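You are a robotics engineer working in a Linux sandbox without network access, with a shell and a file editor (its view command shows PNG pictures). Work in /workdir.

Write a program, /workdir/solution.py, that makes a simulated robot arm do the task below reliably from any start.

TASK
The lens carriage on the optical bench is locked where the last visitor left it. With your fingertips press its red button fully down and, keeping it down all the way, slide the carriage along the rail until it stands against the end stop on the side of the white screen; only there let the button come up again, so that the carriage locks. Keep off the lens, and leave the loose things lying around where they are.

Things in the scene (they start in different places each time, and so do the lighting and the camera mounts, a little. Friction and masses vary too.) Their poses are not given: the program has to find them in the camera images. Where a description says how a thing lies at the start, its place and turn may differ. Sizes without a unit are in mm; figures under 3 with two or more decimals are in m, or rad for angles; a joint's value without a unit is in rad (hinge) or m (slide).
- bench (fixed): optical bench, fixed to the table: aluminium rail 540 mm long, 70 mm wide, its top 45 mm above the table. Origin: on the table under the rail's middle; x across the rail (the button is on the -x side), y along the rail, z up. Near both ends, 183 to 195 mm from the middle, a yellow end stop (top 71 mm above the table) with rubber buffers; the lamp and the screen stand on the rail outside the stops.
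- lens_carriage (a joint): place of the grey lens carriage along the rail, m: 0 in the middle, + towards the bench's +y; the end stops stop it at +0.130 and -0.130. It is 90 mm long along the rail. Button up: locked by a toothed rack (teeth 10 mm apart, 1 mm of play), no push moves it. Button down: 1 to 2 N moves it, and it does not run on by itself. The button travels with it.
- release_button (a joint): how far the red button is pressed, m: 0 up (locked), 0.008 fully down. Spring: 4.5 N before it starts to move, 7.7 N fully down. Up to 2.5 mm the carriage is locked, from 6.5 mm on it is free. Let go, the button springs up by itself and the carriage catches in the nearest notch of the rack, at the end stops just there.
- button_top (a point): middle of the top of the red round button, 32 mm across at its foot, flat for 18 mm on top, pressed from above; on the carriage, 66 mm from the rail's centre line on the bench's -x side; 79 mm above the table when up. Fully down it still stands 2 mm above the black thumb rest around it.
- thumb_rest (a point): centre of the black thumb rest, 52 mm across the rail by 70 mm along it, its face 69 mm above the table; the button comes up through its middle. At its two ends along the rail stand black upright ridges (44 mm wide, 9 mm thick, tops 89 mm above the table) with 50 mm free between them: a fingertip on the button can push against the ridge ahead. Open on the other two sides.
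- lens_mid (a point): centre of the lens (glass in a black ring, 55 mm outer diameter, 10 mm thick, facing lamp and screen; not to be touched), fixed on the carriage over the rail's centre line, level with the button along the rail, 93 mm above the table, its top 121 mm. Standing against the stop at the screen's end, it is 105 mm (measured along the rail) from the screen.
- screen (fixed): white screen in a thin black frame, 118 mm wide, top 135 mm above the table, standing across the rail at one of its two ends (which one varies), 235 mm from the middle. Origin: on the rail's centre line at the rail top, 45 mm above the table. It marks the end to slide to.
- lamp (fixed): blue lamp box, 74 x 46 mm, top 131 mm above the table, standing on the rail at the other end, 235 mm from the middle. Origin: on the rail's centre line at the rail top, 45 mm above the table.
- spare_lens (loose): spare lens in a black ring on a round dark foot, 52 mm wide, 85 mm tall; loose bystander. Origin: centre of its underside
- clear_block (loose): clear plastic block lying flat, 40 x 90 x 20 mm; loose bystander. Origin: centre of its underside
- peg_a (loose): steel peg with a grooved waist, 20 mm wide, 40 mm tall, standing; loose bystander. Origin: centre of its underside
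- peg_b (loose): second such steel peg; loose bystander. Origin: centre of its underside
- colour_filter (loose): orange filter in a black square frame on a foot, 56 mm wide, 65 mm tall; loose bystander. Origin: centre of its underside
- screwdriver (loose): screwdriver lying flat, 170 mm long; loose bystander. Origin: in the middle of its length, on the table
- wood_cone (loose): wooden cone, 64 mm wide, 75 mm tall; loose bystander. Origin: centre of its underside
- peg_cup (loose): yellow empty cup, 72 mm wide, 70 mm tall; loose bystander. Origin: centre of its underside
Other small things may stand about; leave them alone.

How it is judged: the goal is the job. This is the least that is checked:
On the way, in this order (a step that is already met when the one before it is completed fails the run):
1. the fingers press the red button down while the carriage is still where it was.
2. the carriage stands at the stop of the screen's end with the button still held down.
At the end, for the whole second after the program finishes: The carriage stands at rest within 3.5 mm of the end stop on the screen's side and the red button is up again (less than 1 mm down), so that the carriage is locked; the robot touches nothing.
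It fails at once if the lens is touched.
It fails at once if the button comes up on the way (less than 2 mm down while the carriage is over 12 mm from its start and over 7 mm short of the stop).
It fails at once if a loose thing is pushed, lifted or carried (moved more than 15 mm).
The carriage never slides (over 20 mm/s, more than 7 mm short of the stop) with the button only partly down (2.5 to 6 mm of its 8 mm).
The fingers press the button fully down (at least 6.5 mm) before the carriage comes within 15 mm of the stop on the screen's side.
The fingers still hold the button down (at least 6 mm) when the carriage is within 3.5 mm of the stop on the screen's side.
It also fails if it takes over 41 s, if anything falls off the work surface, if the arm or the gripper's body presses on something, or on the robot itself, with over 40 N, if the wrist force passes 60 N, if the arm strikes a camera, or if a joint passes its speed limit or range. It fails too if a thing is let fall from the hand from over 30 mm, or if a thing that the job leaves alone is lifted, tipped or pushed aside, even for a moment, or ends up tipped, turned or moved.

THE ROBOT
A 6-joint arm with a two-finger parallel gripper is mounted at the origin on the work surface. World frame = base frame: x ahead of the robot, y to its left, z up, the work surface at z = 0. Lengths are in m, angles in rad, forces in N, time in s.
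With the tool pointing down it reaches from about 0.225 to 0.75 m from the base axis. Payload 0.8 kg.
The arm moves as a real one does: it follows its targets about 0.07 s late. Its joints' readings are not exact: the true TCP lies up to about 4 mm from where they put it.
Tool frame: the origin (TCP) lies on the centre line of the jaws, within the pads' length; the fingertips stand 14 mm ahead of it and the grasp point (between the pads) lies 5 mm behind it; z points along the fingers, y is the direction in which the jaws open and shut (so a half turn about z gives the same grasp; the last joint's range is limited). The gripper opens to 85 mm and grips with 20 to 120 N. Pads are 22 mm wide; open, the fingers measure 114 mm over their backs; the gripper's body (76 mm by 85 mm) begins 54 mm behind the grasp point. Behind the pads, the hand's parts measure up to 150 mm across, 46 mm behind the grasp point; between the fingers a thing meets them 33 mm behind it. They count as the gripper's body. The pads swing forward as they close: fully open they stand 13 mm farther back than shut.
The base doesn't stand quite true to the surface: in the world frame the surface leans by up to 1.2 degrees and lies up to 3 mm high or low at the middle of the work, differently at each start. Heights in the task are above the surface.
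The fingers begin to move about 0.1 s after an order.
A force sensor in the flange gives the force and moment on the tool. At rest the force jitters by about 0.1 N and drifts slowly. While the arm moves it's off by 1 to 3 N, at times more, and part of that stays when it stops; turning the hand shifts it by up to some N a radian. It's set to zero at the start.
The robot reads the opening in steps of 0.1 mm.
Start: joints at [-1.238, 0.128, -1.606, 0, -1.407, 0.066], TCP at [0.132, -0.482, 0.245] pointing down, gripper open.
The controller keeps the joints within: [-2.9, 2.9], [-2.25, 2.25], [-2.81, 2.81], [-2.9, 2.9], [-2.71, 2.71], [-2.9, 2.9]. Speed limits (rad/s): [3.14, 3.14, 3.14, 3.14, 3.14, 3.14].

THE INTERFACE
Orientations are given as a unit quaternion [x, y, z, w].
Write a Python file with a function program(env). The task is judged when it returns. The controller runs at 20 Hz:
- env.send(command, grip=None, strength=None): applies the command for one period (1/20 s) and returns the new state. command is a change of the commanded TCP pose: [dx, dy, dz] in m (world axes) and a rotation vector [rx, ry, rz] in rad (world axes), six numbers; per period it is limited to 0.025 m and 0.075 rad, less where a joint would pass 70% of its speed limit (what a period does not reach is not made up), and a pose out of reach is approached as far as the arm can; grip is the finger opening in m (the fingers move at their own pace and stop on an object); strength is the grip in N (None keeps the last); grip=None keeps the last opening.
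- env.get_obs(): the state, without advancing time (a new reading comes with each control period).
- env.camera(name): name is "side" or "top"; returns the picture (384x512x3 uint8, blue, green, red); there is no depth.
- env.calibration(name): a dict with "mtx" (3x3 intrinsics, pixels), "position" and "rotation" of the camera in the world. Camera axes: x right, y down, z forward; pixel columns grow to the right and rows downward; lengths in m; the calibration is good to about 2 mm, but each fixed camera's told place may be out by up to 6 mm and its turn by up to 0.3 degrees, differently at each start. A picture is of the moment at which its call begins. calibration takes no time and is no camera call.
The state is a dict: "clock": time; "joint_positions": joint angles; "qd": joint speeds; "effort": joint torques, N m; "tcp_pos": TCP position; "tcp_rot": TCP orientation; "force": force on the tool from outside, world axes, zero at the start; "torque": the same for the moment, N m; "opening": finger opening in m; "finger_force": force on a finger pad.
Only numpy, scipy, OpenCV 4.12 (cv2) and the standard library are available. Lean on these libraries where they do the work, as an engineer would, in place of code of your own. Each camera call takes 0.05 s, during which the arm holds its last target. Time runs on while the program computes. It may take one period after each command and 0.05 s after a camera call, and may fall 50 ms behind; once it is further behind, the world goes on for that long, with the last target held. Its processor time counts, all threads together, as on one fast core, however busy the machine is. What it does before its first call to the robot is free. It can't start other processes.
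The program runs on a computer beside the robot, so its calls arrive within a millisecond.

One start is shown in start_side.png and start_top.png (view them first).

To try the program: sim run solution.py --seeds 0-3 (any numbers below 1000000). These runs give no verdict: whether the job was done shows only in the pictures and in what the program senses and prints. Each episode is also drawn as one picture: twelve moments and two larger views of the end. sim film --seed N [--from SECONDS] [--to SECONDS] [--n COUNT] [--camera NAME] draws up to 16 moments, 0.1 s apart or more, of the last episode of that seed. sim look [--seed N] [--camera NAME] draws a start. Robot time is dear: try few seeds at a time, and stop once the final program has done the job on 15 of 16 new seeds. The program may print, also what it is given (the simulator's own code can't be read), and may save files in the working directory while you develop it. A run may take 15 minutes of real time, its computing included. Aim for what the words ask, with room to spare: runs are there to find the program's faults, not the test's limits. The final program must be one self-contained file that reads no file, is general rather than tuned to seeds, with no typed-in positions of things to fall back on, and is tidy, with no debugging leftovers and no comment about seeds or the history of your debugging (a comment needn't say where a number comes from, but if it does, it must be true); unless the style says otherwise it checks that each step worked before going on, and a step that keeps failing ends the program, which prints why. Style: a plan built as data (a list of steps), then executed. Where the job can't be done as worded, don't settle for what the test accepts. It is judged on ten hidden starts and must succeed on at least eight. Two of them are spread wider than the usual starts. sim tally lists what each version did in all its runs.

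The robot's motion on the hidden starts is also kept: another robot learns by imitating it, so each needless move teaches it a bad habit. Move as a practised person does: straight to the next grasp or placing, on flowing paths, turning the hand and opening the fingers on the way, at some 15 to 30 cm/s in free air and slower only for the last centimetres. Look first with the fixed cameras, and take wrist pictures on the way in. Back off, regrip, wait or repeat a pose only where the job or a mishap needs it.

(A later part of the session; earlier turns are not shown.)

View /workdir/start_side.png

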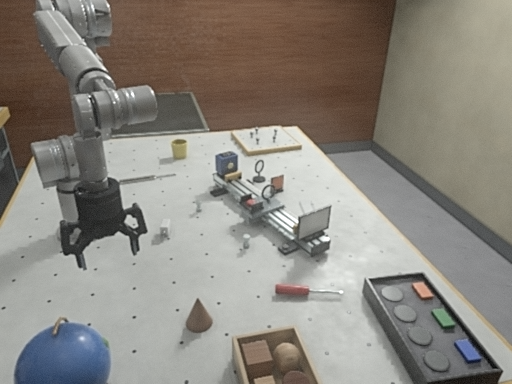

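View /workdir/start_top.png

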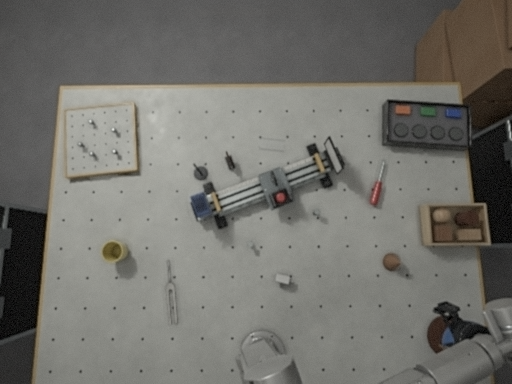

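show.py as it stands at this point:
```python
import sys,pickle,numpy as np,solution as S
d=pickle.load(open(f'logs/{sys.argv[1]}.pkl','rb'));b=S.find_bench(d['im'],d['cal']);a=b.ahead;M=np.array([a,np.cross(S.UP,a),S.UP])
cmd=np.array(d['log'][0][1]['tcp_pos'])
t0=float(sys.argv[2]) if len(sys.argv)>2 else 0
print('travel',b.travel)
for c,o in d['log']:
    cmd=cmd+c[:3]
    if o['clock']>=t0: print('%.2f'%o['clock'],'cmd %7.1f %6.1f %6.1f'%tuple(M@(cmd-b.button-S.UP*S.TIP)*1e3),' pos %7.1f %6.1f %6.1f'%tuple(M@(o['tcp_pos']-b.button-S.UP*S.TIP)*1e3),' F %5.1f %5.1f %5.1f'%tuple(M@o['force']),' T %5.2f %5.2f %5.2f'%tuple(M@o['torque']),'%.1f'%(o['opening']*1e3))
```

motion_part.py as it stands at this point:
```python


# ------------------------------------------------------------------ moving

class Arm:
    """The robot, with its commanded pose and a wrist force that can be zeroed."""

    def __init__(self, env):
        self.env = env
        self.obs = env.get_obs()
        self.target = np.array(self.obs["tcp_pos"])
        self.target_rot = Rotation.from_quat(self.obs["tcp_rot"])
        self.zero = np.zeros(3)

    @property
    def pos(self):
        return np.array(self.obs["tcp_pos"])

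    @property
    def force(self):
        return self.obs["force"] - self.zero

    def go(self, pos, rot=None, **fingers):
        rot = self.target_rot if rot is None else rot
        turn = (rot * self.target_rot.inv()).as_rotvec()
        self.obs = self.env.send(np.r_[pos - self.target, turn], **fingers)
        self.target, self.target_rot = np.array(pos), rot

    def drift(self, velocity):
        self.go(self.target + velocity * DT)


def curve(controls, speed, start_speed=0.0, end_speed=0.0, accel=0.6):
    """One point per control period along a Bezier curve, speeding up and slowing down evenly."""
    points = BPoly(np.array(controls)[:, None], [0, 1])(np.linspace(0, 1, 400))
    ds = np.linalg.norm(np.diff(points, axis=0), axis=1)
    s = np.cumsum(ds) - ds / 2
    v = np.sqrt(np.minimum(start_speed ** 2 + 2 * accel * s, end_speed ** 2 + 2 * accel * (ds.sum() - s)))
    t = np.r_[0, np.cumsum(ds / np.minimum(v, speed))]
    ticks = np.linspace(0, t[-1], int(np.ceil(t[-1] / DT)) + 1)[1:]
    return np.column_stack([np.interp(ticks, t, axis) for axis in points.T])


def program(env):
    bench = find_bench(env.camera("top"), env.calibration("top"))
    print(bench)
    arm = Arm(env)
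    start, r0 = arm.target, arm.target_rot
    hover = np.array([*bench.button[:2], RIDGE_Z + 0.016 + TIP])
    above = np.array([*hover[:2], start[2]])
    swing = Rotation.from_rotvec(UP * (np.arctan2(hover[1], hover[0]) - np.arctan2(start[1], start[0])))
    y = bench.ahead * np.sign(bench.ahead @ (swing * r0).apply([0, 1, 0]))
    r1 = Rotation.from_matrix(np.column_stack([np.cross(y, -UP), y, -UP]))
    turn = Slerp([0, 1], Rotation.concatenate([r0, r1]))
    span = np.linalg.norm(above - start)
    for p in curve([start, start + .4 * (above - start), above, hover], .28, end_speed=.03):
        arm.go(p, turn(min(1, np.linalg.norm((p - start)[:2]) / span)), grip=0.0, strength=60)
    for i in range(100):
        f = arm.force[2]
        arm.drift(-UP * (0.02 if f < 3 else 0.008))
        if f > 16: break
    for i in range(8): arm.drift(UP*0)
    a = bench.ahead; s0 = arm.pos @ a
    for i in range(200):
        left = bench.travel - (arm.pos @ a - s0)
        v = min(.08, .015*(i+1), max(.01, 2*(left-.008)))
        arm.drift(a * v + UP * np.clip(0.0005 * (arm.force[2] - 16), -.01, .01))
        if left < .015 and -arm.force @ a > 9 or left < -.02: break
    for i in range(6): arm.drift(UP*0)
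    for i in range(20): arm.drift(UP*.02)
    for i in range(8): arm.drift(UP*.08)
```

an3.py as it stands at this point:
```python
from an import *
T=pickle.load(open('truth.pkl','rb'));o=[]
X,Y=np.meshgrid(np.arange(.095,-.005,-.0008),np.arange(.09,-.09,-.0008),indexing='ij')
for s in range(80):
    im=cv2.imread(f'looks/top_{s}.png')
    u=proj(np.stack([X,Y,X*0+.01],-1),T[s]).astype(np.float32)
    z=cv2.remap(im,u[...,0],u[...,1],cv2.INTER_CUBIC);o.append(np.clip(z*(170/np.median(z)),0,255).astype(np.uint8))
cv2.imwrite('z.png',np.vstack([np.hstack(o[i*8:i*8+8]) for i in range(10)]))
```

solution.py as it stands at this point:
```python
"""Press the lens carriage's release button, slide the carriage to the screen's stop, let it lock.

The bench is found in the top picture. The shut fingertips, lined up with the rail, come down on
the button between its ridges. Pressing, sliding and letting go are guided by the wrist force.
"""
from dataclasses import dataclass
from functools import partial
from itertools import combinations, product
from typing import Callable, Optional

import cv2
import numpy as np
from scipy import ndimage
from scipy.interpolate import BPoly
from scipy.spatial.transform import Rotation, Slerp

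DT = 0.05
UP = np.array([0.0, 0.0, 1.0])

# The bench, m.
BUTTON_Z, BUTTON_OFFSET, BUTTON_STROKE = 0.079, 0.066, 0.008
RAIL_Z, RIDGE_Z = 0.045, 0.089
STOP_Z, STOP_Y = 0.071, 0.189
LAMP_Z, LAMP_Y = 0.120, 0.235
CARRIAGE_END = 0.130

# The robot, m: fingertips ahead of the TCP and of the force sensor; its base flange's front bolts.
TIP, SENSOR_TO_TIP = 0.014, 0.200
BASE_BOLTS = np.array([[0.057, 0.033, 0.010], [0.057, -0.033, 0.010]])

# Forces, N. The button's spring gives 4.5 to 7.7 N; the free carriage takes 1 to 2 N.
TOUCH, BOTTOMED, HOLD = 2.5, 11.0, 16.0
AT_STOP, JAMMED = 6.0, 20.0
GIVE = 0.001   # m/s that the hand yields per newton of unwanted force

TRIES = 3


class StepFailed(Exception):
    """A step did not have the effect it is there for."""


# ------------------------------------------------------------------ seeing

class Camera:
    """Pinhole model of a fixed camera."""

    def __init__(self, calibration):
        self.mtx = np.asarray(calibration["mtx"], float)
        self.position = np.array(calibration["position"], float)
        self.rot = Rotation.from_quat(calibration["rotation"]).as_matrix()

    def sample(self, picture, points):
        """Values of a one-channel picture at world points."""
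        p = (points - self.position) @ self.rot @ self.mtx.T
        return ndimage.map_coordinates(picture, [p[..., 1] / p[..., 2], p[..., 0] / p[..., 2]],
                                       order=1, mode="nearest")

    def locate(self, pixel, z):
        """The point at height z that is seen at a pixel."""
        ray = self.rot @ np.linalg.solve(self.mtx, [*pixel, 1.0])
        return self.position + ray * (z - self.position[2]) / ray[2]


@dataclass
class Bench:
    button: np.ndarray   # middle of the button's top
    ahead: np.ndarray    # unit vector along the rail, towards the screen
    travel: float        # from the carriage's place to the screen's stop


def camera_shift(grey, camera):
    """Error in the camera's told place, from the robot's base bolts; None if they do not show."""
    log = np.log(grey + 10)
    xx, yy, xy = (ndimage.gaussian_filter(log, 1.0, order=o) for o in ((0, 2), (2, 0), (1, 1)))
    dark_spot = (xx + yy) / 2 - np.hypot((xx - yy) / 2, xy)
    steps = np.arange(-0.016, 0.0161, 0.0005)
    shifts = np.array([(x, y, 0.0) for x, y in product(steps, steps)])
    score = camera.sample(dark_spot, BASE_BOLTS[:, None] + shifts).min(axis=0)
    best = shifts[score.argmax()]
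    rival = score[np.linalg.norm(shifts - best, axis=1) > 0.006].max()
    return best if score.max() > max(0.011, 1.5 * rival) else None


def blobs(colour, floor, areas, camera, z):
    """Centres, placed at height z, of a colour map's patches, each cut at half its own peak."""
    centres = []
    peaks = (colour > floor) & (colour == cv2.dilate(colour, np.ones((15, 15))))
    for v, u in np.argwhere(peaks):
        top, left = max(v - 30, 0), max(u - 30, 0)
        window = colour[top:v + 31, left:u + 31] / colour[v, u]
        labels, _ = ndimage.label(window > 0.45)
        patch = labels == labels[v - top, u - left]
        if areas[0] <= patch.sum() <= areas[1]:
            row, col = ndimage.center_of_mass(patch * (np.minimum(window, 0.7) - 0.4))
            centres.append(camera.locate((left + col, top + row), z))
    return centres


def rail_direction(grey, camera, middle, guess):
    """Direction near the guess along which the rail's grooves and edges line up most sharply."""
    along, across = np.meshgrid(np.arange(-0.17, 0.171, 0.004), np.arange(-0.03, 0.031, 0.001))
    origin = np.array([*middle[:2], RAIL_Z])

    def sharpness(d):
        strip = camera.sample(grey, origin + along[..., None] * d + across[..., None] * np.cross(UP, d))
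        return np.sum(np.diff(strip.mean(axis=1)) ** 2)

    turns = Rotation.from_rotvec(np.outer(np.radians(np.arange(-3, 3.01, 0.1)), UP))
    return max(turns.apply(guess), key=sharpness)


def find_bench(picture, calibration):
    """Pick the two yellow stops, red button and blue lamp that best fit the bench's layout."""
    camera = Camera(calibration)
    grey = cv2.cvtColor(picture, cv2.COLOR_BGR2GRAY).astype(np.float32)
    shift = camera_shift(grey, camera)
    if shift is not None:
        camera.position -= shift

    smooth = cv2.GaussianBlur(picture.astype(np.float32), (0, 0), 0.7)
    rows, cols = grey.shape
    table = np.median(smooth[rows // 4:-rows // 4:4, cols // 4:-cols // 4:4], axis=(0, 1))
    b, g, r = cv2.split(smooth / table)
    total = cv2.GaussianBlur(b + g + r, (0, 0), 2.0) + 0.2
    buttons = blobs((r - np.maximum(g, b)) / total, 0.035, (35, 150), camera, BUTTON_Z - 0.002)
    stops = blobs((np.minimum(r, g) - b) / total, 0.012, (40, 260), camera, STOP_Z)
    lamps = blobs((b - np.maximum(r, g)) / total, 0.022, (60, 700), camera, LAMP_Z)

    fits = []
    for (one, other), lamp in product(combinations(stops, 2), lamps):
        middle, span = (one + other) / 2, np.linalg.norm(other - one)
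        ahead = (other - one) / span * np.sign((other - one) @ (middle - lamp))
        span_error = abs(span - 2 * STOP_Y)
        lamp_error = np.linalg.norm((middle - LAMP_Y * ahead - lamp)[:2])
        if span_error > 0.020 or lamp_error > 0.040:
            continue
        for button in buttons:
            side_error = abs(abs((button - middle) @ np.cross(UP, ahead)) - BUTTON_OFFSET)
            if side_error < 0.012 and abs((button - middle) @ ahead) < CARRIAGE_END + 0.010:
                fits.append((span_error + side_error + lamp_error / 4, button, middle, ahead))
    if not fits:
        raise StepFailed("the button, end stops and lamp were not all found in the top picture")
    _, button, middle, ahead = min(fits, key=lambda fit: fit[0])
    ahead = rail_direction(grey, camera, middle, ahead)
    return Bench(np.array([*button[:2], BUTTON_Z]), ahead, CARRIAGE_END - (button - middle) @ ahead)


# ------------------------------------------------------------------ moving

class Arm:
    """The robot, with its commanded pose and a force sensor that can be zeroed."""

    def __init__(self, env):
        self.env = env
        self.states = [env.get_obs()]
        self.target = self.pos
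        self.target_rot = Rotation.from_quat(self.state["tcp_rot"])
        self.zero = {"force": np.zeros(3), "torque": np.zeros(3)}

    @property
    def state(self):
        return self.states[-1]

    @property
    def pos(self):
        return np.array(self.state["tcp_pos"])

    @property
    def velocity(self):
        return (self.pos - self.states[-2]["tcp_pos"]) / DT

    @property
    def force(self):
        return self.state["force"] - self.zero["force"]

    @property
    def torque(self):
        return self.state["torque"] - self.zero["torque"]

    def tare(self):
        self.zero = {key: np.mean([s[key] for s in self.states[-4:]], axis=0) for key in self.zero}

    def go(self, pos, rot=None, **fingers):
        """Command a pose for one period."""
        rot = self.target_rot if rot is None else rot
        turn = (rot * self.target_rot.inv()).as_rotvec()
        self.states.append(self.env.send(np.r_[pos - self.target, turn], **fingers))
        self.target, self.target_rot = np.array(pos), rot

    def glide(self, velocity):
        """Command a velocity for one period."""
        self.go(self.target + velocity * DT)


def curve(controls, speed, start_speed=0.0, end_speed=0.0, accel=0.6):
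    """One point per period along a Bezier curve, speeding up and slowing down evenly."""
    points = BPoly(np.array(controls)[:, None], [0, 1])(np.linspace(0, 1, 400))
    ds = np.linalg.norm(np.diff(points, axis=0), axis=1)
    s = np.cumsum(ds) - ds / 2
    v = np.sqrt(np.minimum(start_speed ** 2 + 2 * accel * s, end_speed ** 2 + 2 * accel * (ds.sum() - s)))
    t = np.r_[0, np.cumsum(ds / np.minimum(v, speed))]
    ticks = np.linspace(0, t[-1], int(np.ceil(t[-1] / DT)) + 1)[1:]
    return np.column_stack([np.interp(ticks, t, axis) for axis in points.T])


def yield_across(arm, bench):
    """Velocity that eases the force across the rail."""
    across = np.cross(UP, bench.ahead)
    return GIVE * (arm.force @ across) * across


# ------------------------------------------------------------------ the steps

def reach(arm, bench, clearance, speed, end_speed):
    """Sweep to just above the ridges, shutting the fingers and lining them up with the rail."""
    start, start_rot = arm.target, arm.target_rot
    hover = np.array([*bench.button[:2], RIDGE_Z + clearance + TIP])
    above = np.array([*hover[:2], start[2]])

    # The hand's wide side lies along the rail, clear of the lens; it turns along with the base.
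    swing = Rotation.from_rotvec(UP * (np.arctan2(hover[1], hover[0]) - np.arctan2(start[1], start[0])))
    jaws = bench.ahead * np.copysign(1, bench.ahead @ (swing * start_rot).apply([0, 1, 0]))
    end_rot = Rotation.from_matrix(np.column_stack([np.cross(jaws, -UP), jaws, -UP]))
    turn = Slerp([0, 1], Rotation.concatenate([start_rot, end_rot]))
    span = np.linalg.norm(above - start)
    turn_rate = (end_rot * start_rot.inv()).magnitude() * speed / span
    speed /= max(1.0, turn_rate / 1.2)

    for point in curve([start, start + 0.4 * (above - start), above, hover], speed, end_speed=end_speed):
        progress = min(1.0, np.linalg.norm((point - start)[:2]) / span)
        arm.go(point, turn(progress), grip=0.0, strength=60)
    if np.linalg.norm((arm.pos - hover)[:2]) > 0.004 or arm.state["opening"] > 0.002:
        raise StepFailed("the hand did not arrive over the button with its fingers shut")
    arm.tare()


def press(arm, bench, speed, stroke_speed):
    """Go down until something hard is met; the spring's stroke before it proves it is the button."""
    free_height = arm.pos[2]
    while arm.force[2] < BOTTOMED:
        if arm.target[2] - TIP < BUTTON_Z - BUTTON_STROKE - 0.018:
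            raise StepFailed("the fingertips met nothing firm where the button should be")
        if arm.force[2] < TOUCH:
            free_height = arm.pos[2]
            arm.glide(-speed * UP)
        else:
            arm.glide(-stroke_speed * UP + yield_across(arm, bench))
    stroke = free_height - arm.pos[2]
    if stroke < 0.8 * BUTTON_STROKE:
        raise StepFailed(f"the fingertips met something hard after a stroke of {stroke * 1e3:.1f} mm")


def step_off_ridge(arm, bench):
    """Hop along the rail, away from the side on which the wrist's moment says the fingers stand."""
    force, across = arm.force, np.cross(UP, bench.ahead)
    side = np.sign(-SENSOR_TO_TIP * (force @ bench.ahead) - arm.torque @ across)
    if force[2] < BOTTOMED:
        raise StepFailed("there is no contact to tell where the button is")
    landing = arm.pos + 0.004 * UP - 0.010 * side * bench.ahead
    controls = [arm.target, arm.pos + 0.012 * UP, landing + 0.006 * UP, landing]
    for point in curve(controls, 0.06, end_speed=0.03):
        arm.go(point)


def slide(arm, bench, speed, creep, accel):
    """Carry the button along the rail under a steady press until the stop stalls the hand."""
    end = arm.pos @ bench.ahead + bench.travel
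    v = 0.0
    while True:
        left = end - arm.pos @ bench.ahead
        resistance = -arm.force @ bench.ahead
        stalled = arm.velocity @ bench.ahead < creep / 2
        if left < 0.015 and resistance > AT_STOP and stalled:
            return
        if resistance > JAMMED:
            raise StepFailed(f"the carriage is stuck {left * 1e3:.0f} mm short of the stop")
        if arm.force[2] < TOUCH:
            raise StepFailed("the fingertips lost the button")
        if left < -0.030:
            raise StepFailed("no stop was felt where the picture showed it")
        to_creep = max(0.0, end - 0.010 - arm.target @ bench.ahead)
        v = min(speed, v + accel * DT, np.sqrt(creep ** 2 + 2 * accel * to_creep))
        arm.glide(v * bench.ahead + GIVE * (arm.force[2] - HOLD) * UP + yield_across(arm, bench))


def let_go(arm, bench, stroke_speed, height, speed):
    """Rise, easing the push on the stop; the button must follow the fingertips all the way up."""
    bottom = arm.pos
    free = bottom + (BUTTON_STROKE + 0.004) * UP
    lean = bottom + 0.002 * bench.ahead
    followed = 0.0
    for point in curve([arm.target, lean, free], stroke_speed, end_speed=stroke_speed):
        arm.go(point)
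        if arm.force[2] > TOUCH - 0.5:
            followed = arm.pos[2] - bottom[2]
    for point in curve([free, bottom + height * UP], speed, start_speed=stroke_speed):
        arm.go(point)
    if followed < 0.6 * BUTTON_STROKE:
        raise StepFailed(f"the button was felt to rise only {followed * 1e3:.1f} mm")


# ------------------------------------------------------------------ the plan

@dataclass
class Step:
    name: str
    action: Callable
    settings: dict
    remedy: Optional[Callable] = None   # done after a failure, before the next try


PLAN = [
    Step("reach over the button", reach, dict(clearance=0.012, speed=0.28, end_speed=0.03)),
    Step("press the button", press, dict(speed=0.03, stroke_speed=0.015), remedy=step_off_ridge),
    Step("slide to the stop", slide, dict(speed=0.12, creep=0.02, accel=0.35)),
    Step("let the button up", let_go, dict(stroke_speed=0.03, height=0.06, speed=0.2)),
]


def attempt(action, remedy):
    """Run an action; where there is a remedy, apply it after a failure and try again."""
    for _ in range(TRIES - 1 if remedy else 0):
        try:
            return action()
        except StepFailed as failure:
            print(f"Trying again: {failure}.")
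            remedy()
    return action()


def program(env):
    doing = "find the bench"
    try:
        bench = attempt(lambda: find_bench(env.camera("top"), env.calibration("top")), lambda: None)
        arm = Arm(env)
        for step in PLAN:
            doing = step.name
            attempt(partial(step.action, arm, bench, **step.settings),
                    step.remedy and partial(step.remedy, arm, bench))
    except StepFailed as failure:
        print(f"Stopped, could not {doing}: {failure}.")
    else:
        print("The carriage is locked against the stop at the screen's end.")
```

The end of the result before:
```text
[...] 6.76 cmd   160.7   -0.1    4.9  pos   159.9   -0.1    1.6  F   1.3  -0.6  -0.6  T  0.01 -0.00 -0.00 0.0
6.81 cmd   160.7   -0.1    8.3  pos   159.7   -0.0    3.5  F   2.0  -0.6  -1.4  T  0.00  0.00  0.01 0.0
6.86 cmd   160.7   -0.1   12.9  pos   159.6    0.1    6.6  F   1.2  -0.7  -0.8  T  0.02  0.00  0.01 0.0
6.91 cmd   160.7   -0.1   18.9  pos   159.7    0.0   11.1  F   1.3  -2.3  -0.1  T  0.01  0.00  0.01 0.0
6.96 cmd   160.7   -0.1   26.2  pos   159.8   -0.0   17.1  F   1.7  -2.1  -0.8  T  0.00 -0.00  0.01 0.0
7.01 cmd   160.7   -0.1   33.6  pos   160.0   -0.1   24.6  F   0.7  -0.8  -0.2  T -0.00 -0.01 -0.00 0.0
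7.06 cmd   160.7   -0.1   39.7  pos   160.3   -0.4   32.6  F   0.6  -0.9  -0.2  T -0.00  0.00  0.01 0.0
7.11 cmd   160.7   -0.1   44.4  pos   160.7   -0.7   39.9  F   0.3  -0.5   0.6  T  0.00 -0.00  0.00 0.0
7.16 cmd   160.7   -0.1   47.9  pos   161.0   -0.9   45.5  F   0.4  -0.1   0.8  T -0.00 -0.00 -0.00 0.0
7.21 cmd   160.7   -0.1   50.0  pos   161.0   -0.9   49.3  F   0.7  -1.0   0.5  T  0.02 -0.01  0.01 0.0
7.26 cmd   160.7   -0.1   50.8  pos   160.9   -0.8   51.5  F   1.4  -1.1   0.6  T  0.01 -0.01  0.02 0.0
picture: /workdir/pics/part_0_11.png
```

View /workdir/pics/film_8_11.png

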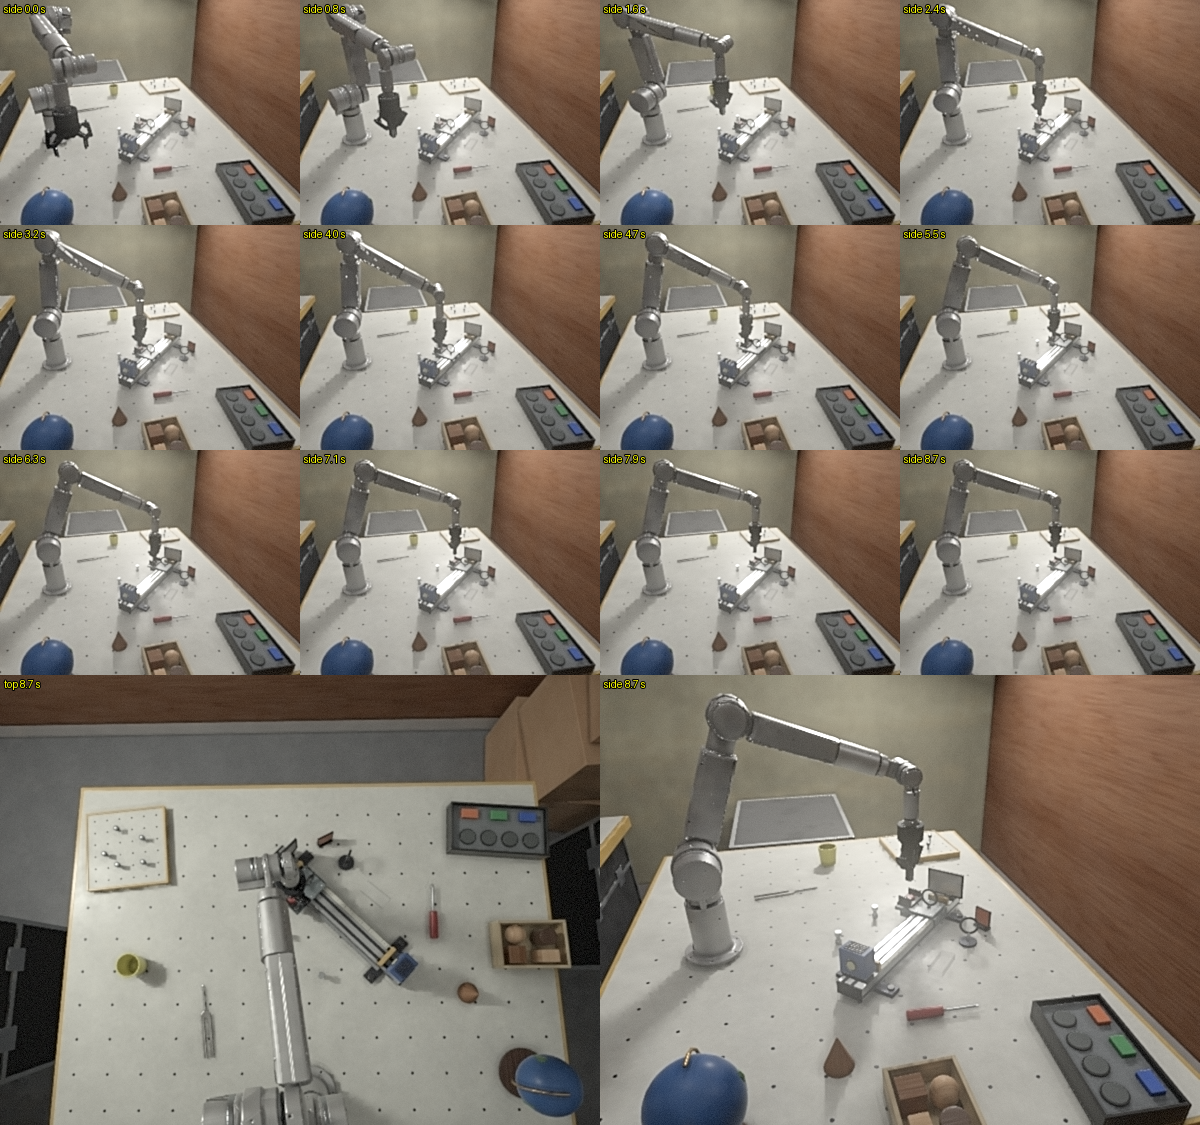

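```bash
cd /workdir; sed -i 's/stroke < 0.8 \* BUTTON_STROKE/stroke < 0.6 * BUTTON_STROKE/' solution.py
for e in 0.016 -0.016; do cat solution.py wrap.py > dev.py; cat >> dev.py <<E
_fb=find_bench
def find_bench(p,c):
    b=_fb(p,c); b.button=b.button+($e)*b.ahead; return b
E
s=$([ $e = 0.016 ] && echo 2 || echo 9); sim run dev.py --seeds $s | tee out.txt; python3 show.py $(awk '/log /{print $2}' out.txt) 2.5 | head -62; done
```

```text
seed 2: ran (9.6 s, 0.05 s of it while the program computed)
  peaks (forces smoothed over 0.04 s; joint_speed as a share of its limit): {'wrist_N': 20.65, 'joint_speed': 0.23}
  printed:
    Trying again: the fingertips met something hard after a stroke of 0.5 mm.
    The carriage is locked against the stop at the screen's end.
    log 2e2ce9
seed 2 drawn, picture: /workdir/pics/film_9_2.png
1 run
travel 0.1491551677630005
2.50 cmd    51.0  -32.5   88.6  pos    61.3  -43.5   97.1  F  -2.1  -0.5   0.3  T  0.02 -0.00 -0.01 0.0
2.55 cmd    42.4  -24.6   81.2  pos    52.3  -35.1   90.9  F  -2.3  -1.3   1.3  T  0.02 -0.02 -0.00 0.0
2.60 cmd    34.5  -17.2   72.9  pos    43.6  -27.0   83.9  F  -2.5   0.2   1.1  T  0.03  0.00 -0.01 0.0
2.65 cmd    28.1  -11.2   64.1  pos    35.5  -19.5   75.8  F  -3.5   0.1  -0.2  T  0.04  0.02 -0.01 0.0
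2.70 cmd    23.2   -6.7   55.4  pos    28.6  -13.1   67.0  F  -2.8  -0.4   0.3  T  0.05  0.03 -0.01 0.0
2.75 cmd    19.9   -3.6   47.0  pos    23.3   -8.3   58.0  F  -4.4   0.3  -1.0  T  0.05  0.02 -0.01 0.0
2.80 cmd    17.8   -1.7   39.5  pos    19.5   -4.9   49.4  F  -3.3  -0.8  -1.6  T  0.04  0.03 -0.01 0.0
2.85 cmd    16.7   -0.7   33.0  pos    17.2   -2.4   41.9  F  -3.8  -0.6  -0.2  T  0.04  0.00 -0.02 0.0
2.90 cmd    16.2   -0.2   27.9  pos    16.0   -1.1   35.3  F  -4.0  -0.7  -0.6  T  0.03  0.00 -0.00 0.0
2.95 cmd    16.0   -0.0   24.3  pos    15.6   -0.6   29.8  F  -2.4  -0.5   0.0  T  0.02 -0.01 -0.02 0.0
3.00 cmd    16.0   -0.0   22.0  pos    15.6   -0.5   25.7  F  -2.4  -0.2   0.4  T  0.00 -0.02 -0.01 0.0
3.05 cmd    16.0   -0.0   20.5  pos    15.6   -0.5   23.1  F  -2.1  -0.6   0.2  T  0.01 -0.03 -0.01 0.0
3.10 cmd    16.0   -0.0   19.0  pos    15.6   -0.4   21.6  F  -2.9  -0.3  -0.1  T  0.00 -0.02 -0.02 0.0
3.15 cmd    16.0   -0.0   17.5  pos    15.6   -0.1   20.5  F  -2.6   0.4   0.8  T -0.01 -0.03 -0.01 0.0
3.20 cmd    16.0   -0.0   16.0  pos    15.8    0.2   19.3  F  -2.6  -0.6   0.7  T  0.02 -0.01 -0.02 0.0
3.25 cmd    16.0   -0.0   14.5  pos    15.9    0.3   17.8  F  -2.4  -0.4   0.5  T -0.00 -0.03 -0.01 0.0
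3.30 cmd    16.0   -0.0   13.0  pos    16.0    0.3   16.2  F  -2.3  -0.1   0.6  T  0.01 -0.02 -0.01 0.0
3.35 cmd    16.0   -0.0   11.5  pos    16.1    0.2   14.5  F  -2.1   0.3   0.8  T -0.00 -0.02 -0.00 0.0
3.40 cmd    16.0   -0.0   10.0  pos    16.1    0.1   12.8  F  -2.7  -0.1   0.3  T -0.00 -0.02 -0.00 0.0
3.45 cmd    16.0   -0.0    8.5  pos    16.2    0.1   11.1  F  -3.0  -0.7   0.3  T  0.01 -0.02 -0.01 0.0
3.50 cmd    16.0   -0.0    7.0  pos    16.2    0.0    9.6  F  -2.4  -0.4   0.7  T  0.00 -0.02 -0.00 0.0
3.55 cmd    16.0   -0.0    5.5  pos    16.3    0.0    8.0  F  -2.7  -0.0   0.6  T  0.00 -0.03 -0.01 0.0
3.60 cmd    16.0   -0.0    4.0  pos    16.3    0.0    6.5  F  -2.6  -0.3   0.9  T  0.01 -0.03 -0.01 0.0
3.65 cmd    16.0   -0.0    2.5  pos    16.3    0.0    4.9  F  -2.3  -0.5   0.2  T  0.00 -0.02 -0.01 0.0
3.70 cmd    16.0   -0.0    1.0  pos    16.6    0.1    4.5  F  -2.7  -6.7  21.2  T -1.13 -0.22 -0.06 -0.0
3.75 cmd    16.0   -0.0    1.8  pos    17.0    0.1    4.4  F  -2.8  -7.4  21.5  T -1.22 -0.26 -0.08 -0.0
3.80 cmd    16.0    0.0    3.8  pos    17.1    0.2    4.5  F  -2.8  -7.2  18.1  T -1.27 -0.22 -0.08 -0.0
3.85 cmd    15.7    0.0    6.5  pos    17.1    0.0    4.8  F  -2.8  -1.5   3.0  T -0.15 -0.10 -0.02 -0.0
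3.90 cmd    15.0    0.1    9.1  pos    16.9   -0.2    5.5  F  -2.8  -0.3  -0.0  T  0.01 -0.03 -0.00 0.0
3.95 cmd    13.6    0.1   11.4  pos    16.5   -0.8    7.4  F  -2.6  -0.1  -0.0  T -0.00 -0.04 -0.02 0.0
4.00 cmd    11.4    0.1   12.8  pos    15.4   -1.0    9.9  F  -2.7   0.2  -0.1  T -0.00 -0.03 -0.01 0.0
4.05 cmd     8.7    0.1   12.4  pos    13.3   -0.4   12.1  F  -1.4   0.7   0.0  T  0.02 -0.03 -0.01 0.0
4.10 cmd     7.0    0.1   10.4  pos    10.6    0.0   12.9  F  -2.0  -0.1   0.4  T  0.02  0.00 -0.01 0.0
4.15 cmd     6.6    0.1    8.5  pos     8.3    0.5   12.4  F  -3.0  -1.1   0.3  T -0.01  0.03 -0.01 0.0
4.20 cmd     6.6    0.1    7.0  pos     7.1    1.0   10.8  F  -3.2  -0.8   0.6  T  0.01  0.01 -0.01 0.0
4.25 cmd     6.6    0.1    5.5  pos     6.8    0.9    8.8  F  -2.8   0.0   0.0  T  0.01 -0.01 -0.00 0.0
4.30 cmd     6.6    0.1    4.0  pos     6.8    0.5    6.9  F  -2.5   0.2   0.1  T -0.01 -0.02  0.00 0.0
4.35 cmd     6.6    0.1    2.5  pos     6.8    0.3    5.1  F  -2.8  -0.3   0.1  T -0.00 -0.03  0.00 0.0
4.40 cmd     6.6    0.1    1.0  pos     6.8    0.3    3.5  F  -2.9  -0.1   0.2  T  0.00 -0.03 -0.00 0.0
4.45 cmd     6.6    0.1   -0.5  pos     6.8    0.3    2.0  F  -3.4  -0.0   0.5  T  0.00 -0.03 -0.00 0.0
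4.50 cmd     6.6    0.1   -2.0  pos     6.8    0.3    0.7  F  -3.9  -1.8   4.8  T -0.20  0.02 -0.00 0.0
4.55 cmd     6.6    0.1   -2.8  pos     6.8    0.3   -0.4  F  -3.0  -1.9   5.4  T -0.33  0.01  0.01 0.0
4.60 cmd     6.6   -0.0   -3.5  pos     6.8    0.3   -1.4  F  -2.8  -1.8   5.7  T -0.30  0.01  0.02 0.0
4.65 cmd     6.6   -0.1   -4.3  pos     6.8    0.3   -2.2  F  -2.4  -1.6   5.9  T -0.29  0.04 -0.01 0.0
4.70 cmd     6.6   -0.1   -5.0  pos     6.8    0.3   -2.8  F  -2.4  -2.0   6.5  T -0.29  0.02  0.00 0.0
4.75 cmd     6.6   -0.2   -5.8  pos     6.8    0.3   -3.5  F  -3.0  -1.9   6.3  T -0.30  0.04  0.01 0.0
4.80 cmd     6.6   -0.3   -6.5  pos     6.8    0.3   -4.1  F  -2.9  -1.6   6.6  T -0.29  0.03  0.00 0.0
4.85 cmd     6.6   -0.3   -7.3  pos     6.8    0.3   -4.8  F  -3.0  -1.5   6.6  T -0.30  0.03  0.00 0.0
4.90 cmd     6.6   -0.4   -8.0  pos     6.8    0.3   -5.5  F  -2.8  -2.0   7.0  T -0.30  0.02 -0.01 0.0
4.95 cmd     6.6   -0.5   -8.8  pos     6.8    0.3   -6.2  F  -3.0  -2.1   7.3  T -0.28  0.03 -0.02 0.0
5.00 cmd     6.6   -0.5   -9.5  pos     6.8    0.4   -6.6  F  -2.9  -4.4  16.1  T -0.80  0.02  0.00 0.0
5.05 cmd     7.5   -0.7   -9.5  pos     6.9    0.4   -6.6  F  -3.1  -4.8  17.4  T -0.82  0.03  0.01 0.0
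5.10 cmd     9.3   -0.9   -9.4  pos     7.2    0.4   -6.7  F  -3.3  -4.4  16.7  T -0.85  0.14  0.01 0.0
5.15 cmd    11.9   -1.1   -9.4  pos     8.5    0.4   -6.6  F  -3.6  -4.8  16.5  T -0.75  0.20  0.00 0.0
5.20 cmd    15.4   -1.4   -9.4  pos    10.8    0.4   -6.6  F  -4.7  -3.8  14.8  T -0.62  0.25 -0.01 0.0
5.25 cmd    19.8   -1.5   -9.4  pos    14.0    0.3   -6.7  F  -5.1  -2.6  14.6  T -0.48  0.30  0.00 0.0
5.30 cmd    25.0   -1.6   -9.5  pos    18.1    0.3   -6.7  F  -5.5  -2.3  12.0  T -0.29  0.34 -0.01 0.0
5.35 cmd    31.0   -1.7   -9.7  pos    23.0    0.3   -6.8  F  -5.7  -1.2  11.1  T -0.07  0.39 -0.02 0.0
5.40 cmd    37.0   -1.7   -9.9  pos    28.7    0.3   -6.9  F  -6.1  -0.5  13.8  T  0.02  0.39 -0.01 0.0
5.45 cmd    43.0   -1.7  -10.0  pos    34.8    0.3   -6.9  F  -4.5  -0.3  12.8  T  0.07  0.39 -0.00 0.0
5.50 cmd    49.0   -1.7  -10.2  pos    41.0    0.3   -7.0  F  -5.0  -1.7  13.4  T -0.02  0.39  0.00 0.0
seed 9: ran (8.95 s, 0.05 s of it while the program computed)
  peaks (forces smoothed over 0.04 s; joint_speed as a share of its limit): {'wrist_N': 17.09, 'joint_speed': 0.23}
  printed:
    Trying again: the fingertips met something hard after a stroke of 1.2 mm.
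    The carriage is locked against the stop at the screen's end.
    log 9044b9
seed 9 drawn, picture: /workdir/pics/film_10_9.png
1 run
travel 0.08999140197552752
2.50 cmd   -24.4   14.3   65.3  pos   -29.3   24.5   77.3  F   4.8   0.1   1.1  T -0.05  0.01 -0.07 0.0
2.55 cmd   -21.0    8.5   56.3  pos   -24.5   16.3   68.2  F   5.9  -0.3   0.1  T -0.08  0.00 -0.06 0.0
2.60 cmd   -18.7    4.6   47.7  pos   -20.7   10.0   58.9  F   6.3   0.4  -0.7  T -0.08  0.01 -0.05 0.0
2.65 cmd   -17.2    2.2   39.9  pos   -18.2    5.4   50.3  F   5.8  -0.4   0.2  T -0.05  0.00 -0.06 0.0
2.70 cmd   -16.5    0.8   33.3  pos   -16.6    2.4   42.5  F   6.1   0.3   0.3  T -0.06  0.00 -0.05 0.0
2.75 cmd   -16.1    0.2   28.1  pos   -15.7    0.9   35.5  F   5.4   0.6   0.1  T -0.04  0.01 -0.05 0.0
2.80 cmd   -16.0    0.0   24.4  pos   -15.4    0.5   29.9  F   5.2   0.3   0.3  T -0.02  0.02 -0.06 0.0
2.85 cmd   -16.0    0.0   22.1  pos   -15.5    0.4   25.7  F   5.9   1.1  -0.1  T -0.01  0.04 -0.07 0.0
2.90 cmd   -16.0    0.0   20.6  pos   -15.5    0.4   23.0  F   6.3  -0.0   0.3  T -0.01  0.01 -0.07 0.0
2.95 cmd   -16.0    0.0   19.1  pos   -15.5    0.2   21.5  F   5.6   0.6  -0.1  T -0.02  0.03 -0.06 0.0
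3.00 cmd   -16.0    0.0   17.6  pos   -15.7   -0.0   20.3  F   5.5   0.9  -0.1  T -0.02  0.04 -0.05 0.0
3.05 cmd   -16.0    0.0   16.1  pos   -15.9   -0.3   19.1  F   5.0   1.2   0.5  T -0.01  0.03 -0.06 0.0
3.10 cmd   -16.0    0.0   14.6  pos   -16.1   -0.4   17.6  F   5.8   1.0  -0.1  T -0.01  0.06 -0.08 0.0
3.15 cmd   -16.0    0.0   13.1  pos   -16.2   -0.3   16.0  F   5.9   0.9  -0.3  T -0.02  0.04 -0.07 0.0
3.20 cmd   -16.0    0.0   11.6  pos   -16.2   -0.1   14.2  F   5.3   0.2   0.1  T -0.01  0.03 -0.08 0.0
3.25 cmd   -16.0    0.0   10.1  pos   -16.3   -0.1   12.6  F   5.6   0.9  -0.1  T -0.01  0.04 -0.07 0.0
3.30 cmd   -16.0    0.0    8.6  pos   -16.3    0.0   11.0  F   5.4   0.7   0.3  T -0.02  0.03 -0.06 0.0
3.35 cmd   -16.0    0.0    7.1  pos   -16.3    0.0    9.4  F   5.1   1.2   0.4  T -0.01  0.03 -0.07 0.0
3.40 cmd   -16.0    0.0    5.6  pos   -16.4    0.1    7.8  F   4.8   1.0   0.1  T -0.00  0.03 -0.06 0.0
3.45 cmd   -16.0    0.0    4.1  pos   -16.4    0.1    6.3  F   5.5   1.1  -0.2  T -0.02  0.04 -0.08 0.0
3.50 cmd   -16.0    0.0    2.6  pos   -16.5   -0.0    5.0  F   6.2   4.4  15.1  T  0.69  0.06 -0.11 -0.0
3.55 cmd   -16.0    0.0    3.5  pos   -16.9   -0.0    5.0  F   5.2   5.6  17.7  T  0.90  0.18 -0.10 -0.0
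3.60 cmd   -15.9    0.0    5.9  pos   -17.1   -0.0    5.1  F   5.7   4.7  12.3  T  0.80  0.15 -0.11 -0.0
3.65 cmd   -15.4   -0.0    8.8  pos   -16.8    0.2    5.6  F   6.1   0.6  -0.6  T -0.01  0.02 -0.06 -0.0
3.70 cmd   -14.2   -0.0   11.5  pos   -16.2    0.8    6.9  F   4.3   1.7  -0.8  T -0.01  0.05 -0.05 0.0
3.75 cmd   -11.9   -0.0   13.4  pos   -15.1    1.4    9.4  F   4.8   1.7  -1.0  T  0.00  0.08 -0.06 0.0
3.80 cmd    -9.0   -0.0   13.3  pos   -13.3    1.1   12.0  F   4.7   1.3  -0.8  T  0.01  0.05 -0.06 0.0
3.85 cmd    -6.9   -0.0   11.2  pos   -10.9    0.1   13.6  F   4.9   1.2   0.5  T -0.03  0.04 -0.06 0.0
3.90 cmd    -6.5   -0.0    9.1  pos    -8.5   -0.4   13.0  F   5.5   1.0   0.0  T -0.03  0.00 -0.06 0.0
3.95 cmd    -6.5   -0.0    7.6  pos    -7.1   -0.5   11.1  F   5.6   1.1  -0.3  T -0.01 -0.01 -0.07 0.0
4.00 cmd    -6.5   -0.0    6.1  pos    -6.7   -0.2    9.0  F   5.9   0.2  -0.4  T -0.01  0.03 -0.09 0.0
4.05 cmd    -6.5   -0.0    4.6  pos    -6.6    0.0    7.1  F   6.0   0.8  -0.3  T -0.01  0.03 -0.08 0.0
4.10 cmd    -6.5   -0.0    3.1  pos    -6.6    0.0    5.4  F   5.1   1.1  -0.7  T -0.03  0.04 -0.06 0.0
4.15 cmd    -6.5   -0.0    1.6  pos    -6.6   -0.1    3.9  F   5.7   0.7  -0.0  T -0.01  0.03 -0.07 0.0
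4.20 cmd    -6.5   -0.0    0.1  pos    -6.6   -0.1    2.3  F   5.8   1.2   0.1  T -0.02  0.02 -0.07 0.0
4.25 cmd    -6.5   -0.0   -1.4  pos    -6.6   -0.1    1.0  F   5.2   2.2   4.3  T  0.21  0.02 -0.06 0.0
4.30 cmd    -6.5    0.1   -2.2  pos    -6.7   -0.1   -0.2  F   5.8   3.0   5.3  T  0.34 -0.00 -0.07 0.0
4.35 cmd    -6.5    0.2   -2.9  pos    -6.6   -0.1   -1.1  F   5.6   2.4   5.5  T  0.34  0.02 -0.06 0.0
4.40 cmd    -6.5    0.3   -3.7  pos    -6.6   -0.0   -1.9  F   6.1   3.0   5.5  T  0.33  0.03 -0.06 0.0
4.45 cmd    -6.5    0.4   -4.4  pos    -6.6   -0.0   -2.5  F   5.5   2.6   5.9  T  0.33  0.05 -0.07 0.0
4.50 cmd    -6.5    0.5   -5.2  pos    -6.6   -0.0   -3.2  F   5.6   3.0   6.2  T  0.33  0.04 -0.06 0.0
4.55 cmd    -6.5    0.6   -5.9  pos    -6.6   -0.0   -3.8  F   5.3   2.3   7.1  T  0.33  0.06 -0.07 0.0
4.60 cmd    -6.5    0.7   -6.7  pos    -6.6    0.0   -4.5  F   5.4   2.6   6.7  T  0.32  0.05 -0.06 0.0
4.65 cmd    -6.5    0.8   -7.4  pos    -6.6   -0.0   -5.1  F   5.1   2.4   7.1  T  0.30  0.04 -0.07 0.0
4.70 cmd    -6.5    0.9   -8.2  pos    -6.6    0.0   -5.8  F   4.9   2.5   7.0  T  0.27  0.01 -0.06 0.0
4.75 cmd    -6.5    1.0   -8.9  pos    -6.7   -0.0   -6.4  F   5.8   4.0  14.9  T  0.66 -0.09 -0.05 0.0
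4.80 cmd    -5.6    1.2   -9.0  pos    -6.9    0.0   -6.4  F   5.6   4.5  16.9  T  0.68 -0.04 -0.06 0.0
4.85 cmd    -3.8    1.4   -8.9  pos    -6.8    0.0   -6.4  F   4.6   4.7  17.2  T  0.74  0.12 -0.05 0.0
4.90 cmd    -1.2    1.6   -8.9  pos    -5.9    0.0   -6.4  F   4.3   3.6  16.2  T  0.62  0.21 -0.06 0.0
4.95 cmd     2.3    1.7   -8.9  pos    -3.9    0.0   -6.4  F   3.7   3.6  15.2  T  0.46  0.27 -0.05 0.0
5.00 cmd     6.7    1.9   -8.9  pos    -0.7    0.1   -6.4  F   3.0   2.7  13.9  T  0.35  0.32 -0.05 0.0
5.05 cmd    11.9    2.0   -9.0  pos     3.3    0.1   -6.4  F   2.8   2.5  13.6  T  0.28  0.38 -0.05 0.0
5.10 cmd    17.9    2.1   -9.2  pos     8.3    0.1   -6.4  F   2.7   2.0  15.1  T  0.27  0.40 -0.05 0.0
5.15 cmd    23.9    2.1   -9.2  pos    14.0    0.1   -6.4  F   2.8   2.9  15.6  T  0.28  0.41 -0.05 0.0
5.20 cmd    29.9    2.3   -9.3  pos    20.2    0.1   -6.4  F   3.2   2.7  15.7  T  0.25  0.39 -0.06 0.0
5.25 cmd    35.9    2.4   -9.3  pos    26.3    0.1   -6.4  F   2.4   2.2  15.1  T  0.21  0.39 -0.06 0.0
5.30 cmd    41.9    2.5   -9.3  pos    32.4    0.1   -6.4  F   2.4   1.1  13.8  T  0.18  0.40 -0.07 0.0
5.35 cmd    47.9    2.5   -9.5  pos    38.5    0.1   -6.5  F   3.3   1.4  14.8  T  0.19  0.41 -0.06 0.0
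5.40 cmd    53.9    2.5   -9.5  pos    44.6    0.1   -6.5  F   2.4   1.6  16.0  T  0.22  0.39 -0.07 0.0
5.45 cmd    59.8    2.6   -9.5  pos    50.6    0.1   -6.5  F   3.3   1.5  16.0  T  0.25  0.39 -0.05 0.0
5.50 cmd    64.8    2.6   -9.5  pos    56.6    0.1   -6.5  F   4.4   3.1  16.3  T  0.22  0.32 -0.05 0.0
Exception ignored on flushing sys.stdout:
BrokenPipeError: [Errno 32] Broken pipe
Exception ignored on flushing sys.stdout:
BrokenPipeError: [Errno 32] Broken pipe
```

```bash
cd /workdir; python3 - <<'E'
s=open('solution.py').read()
def rep(a,b):
    global s
    assert s.count(a)==1,a
    s=s.replace(a,b)
rep("2.5, 11.0, 16.0","2.5, 12.0, 19.0")
rep('''        self.zero = {"force": np.zeros(3), "torque": np.zeros(3)}''','''        self.zero = np.zeros(3)''')
rep('''self.state["force"] - self.zero["force"]

    @property
    def torque(self):
        return self.state["torque"] - self.zero["torque"]

    def tare(self):
        self.zero = {key: np.mean([s[key] for s in self.states[-4:]], axis=0) for key in self.zero}
''','''self.state["force"] - self.zero

    def mean_load(self, count, skip=0):
        """Raw force and moment, averaged over count readings before the last skip ones."""
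        states = self.states[:len(self.states) - skip][-count:]
        return np.mean([(s["force"], s["torque"]) for s in states], axis=0)

    def tare(self):
        self.zero = self.mean_load(4)[0]
''')
rep('''    force, across = arm.force, np.cross(UP, bench.ahead)
    side = np.sign(-SENSOR_TO_TIP * (force @ bench.ahead) - arm.torque @ across)
    if force[2] < BOTTOMED:
        raise StepFailed("there is no contact to tell where the button is")
''','''    if arm.force[2] < BOTTOMED:
        raise StepFailed("there is no contact to tell where the button is")
    in_air = arm.mean_load(6, skip=3)
    for _ in range(4):
        arm.go(arm.target)
    force, moment = arm.mean_load(4) - in_air
    side = np.sign(-SENSOR_TO_TIP * (force @ bench.ahead) - moment @ np.cross(UP, bench.ahead))
''')
rep('''    followed = 0.0
''','''    followed = 0.0
''')
rep("if arm.force[2] > TOUCH - 0.5:","if arm.force[2] > TOUCH:")
rep('''    free = bottom + (BUTTON_STROKE + 0.004) * UP
    lean = bottom + 0.002 * bench.ahead
''','''    free = bottom + (BUTTON_STROKE + 0.004) * UP
    eased = bottom + 0.002 * bench.ahead
''')
rep("[arm.target, lean, free]","[arm.target, eased, free]")
open('solution.py','w').write(s)
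E
for s in $(seq 200 319); do p=$(sim look --seed $s --camera top | sed 's/picture: //'); mv $p looks/top_$s.png; done
cat > tp2.py <<'E'
import solution as S,pickle,cv2,numpy as np
c=pickle.load(open('truth.pkl','rb'))[3];o=[];Y=[]
for s in range(200,320):
    im=cv2.imread(f'looks/top_{s}.png')
    try: b=S.find_bench(im,c)
    except S.StepFailed as x: print(s,x);continue
    cam=S.Camera(c);sh=S.camera_shift(cv2.cvtColor(im,6).astype(np.float32),cam)
    if sh is not None: cam.position-=sh
    X,Z=np.meshgrid(np.arange(-.06,.14+.19,.0025),np.arange(-.11,.11,.0025))
    P=b.button+X[...,None]*b.ahead+Z[...,None]*np.cross(S.UP,b.ahead)
    t=np.dstack([cam.sample(im[...,k],P) for k in range(3)])
    cv2.circle(t,(24,44),1,(0,255,0),-1);x=int((b.travel+.06+.059)/.0025);cv2.line(t,(x,0),(x,8),(0,255,0));cv2.line(t,(x,80),(x,88),(0,255,0));o.append(t)
    Y.append([*b.button[:2],np.degrees(np.arctan(b.ahead[0]/b.ahead[1])),b.travel])
print(len(o),np.min(Y,0),np.max(Y,0))
o+=[o[0]*0]*(120-len(o))
cv2.imwrite('z.png',np.vstack([np.hstack(o[i*10:i*10+10]) for i in range(12)]))
E
python3 tp2.py
```

View /workdir/z.png

```text
120 [  0.39856983  -0.1690975  -48.07750993   0.0686666 ] [ 0.57939084  0.17898849 35.48002452  0.19050007]
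```

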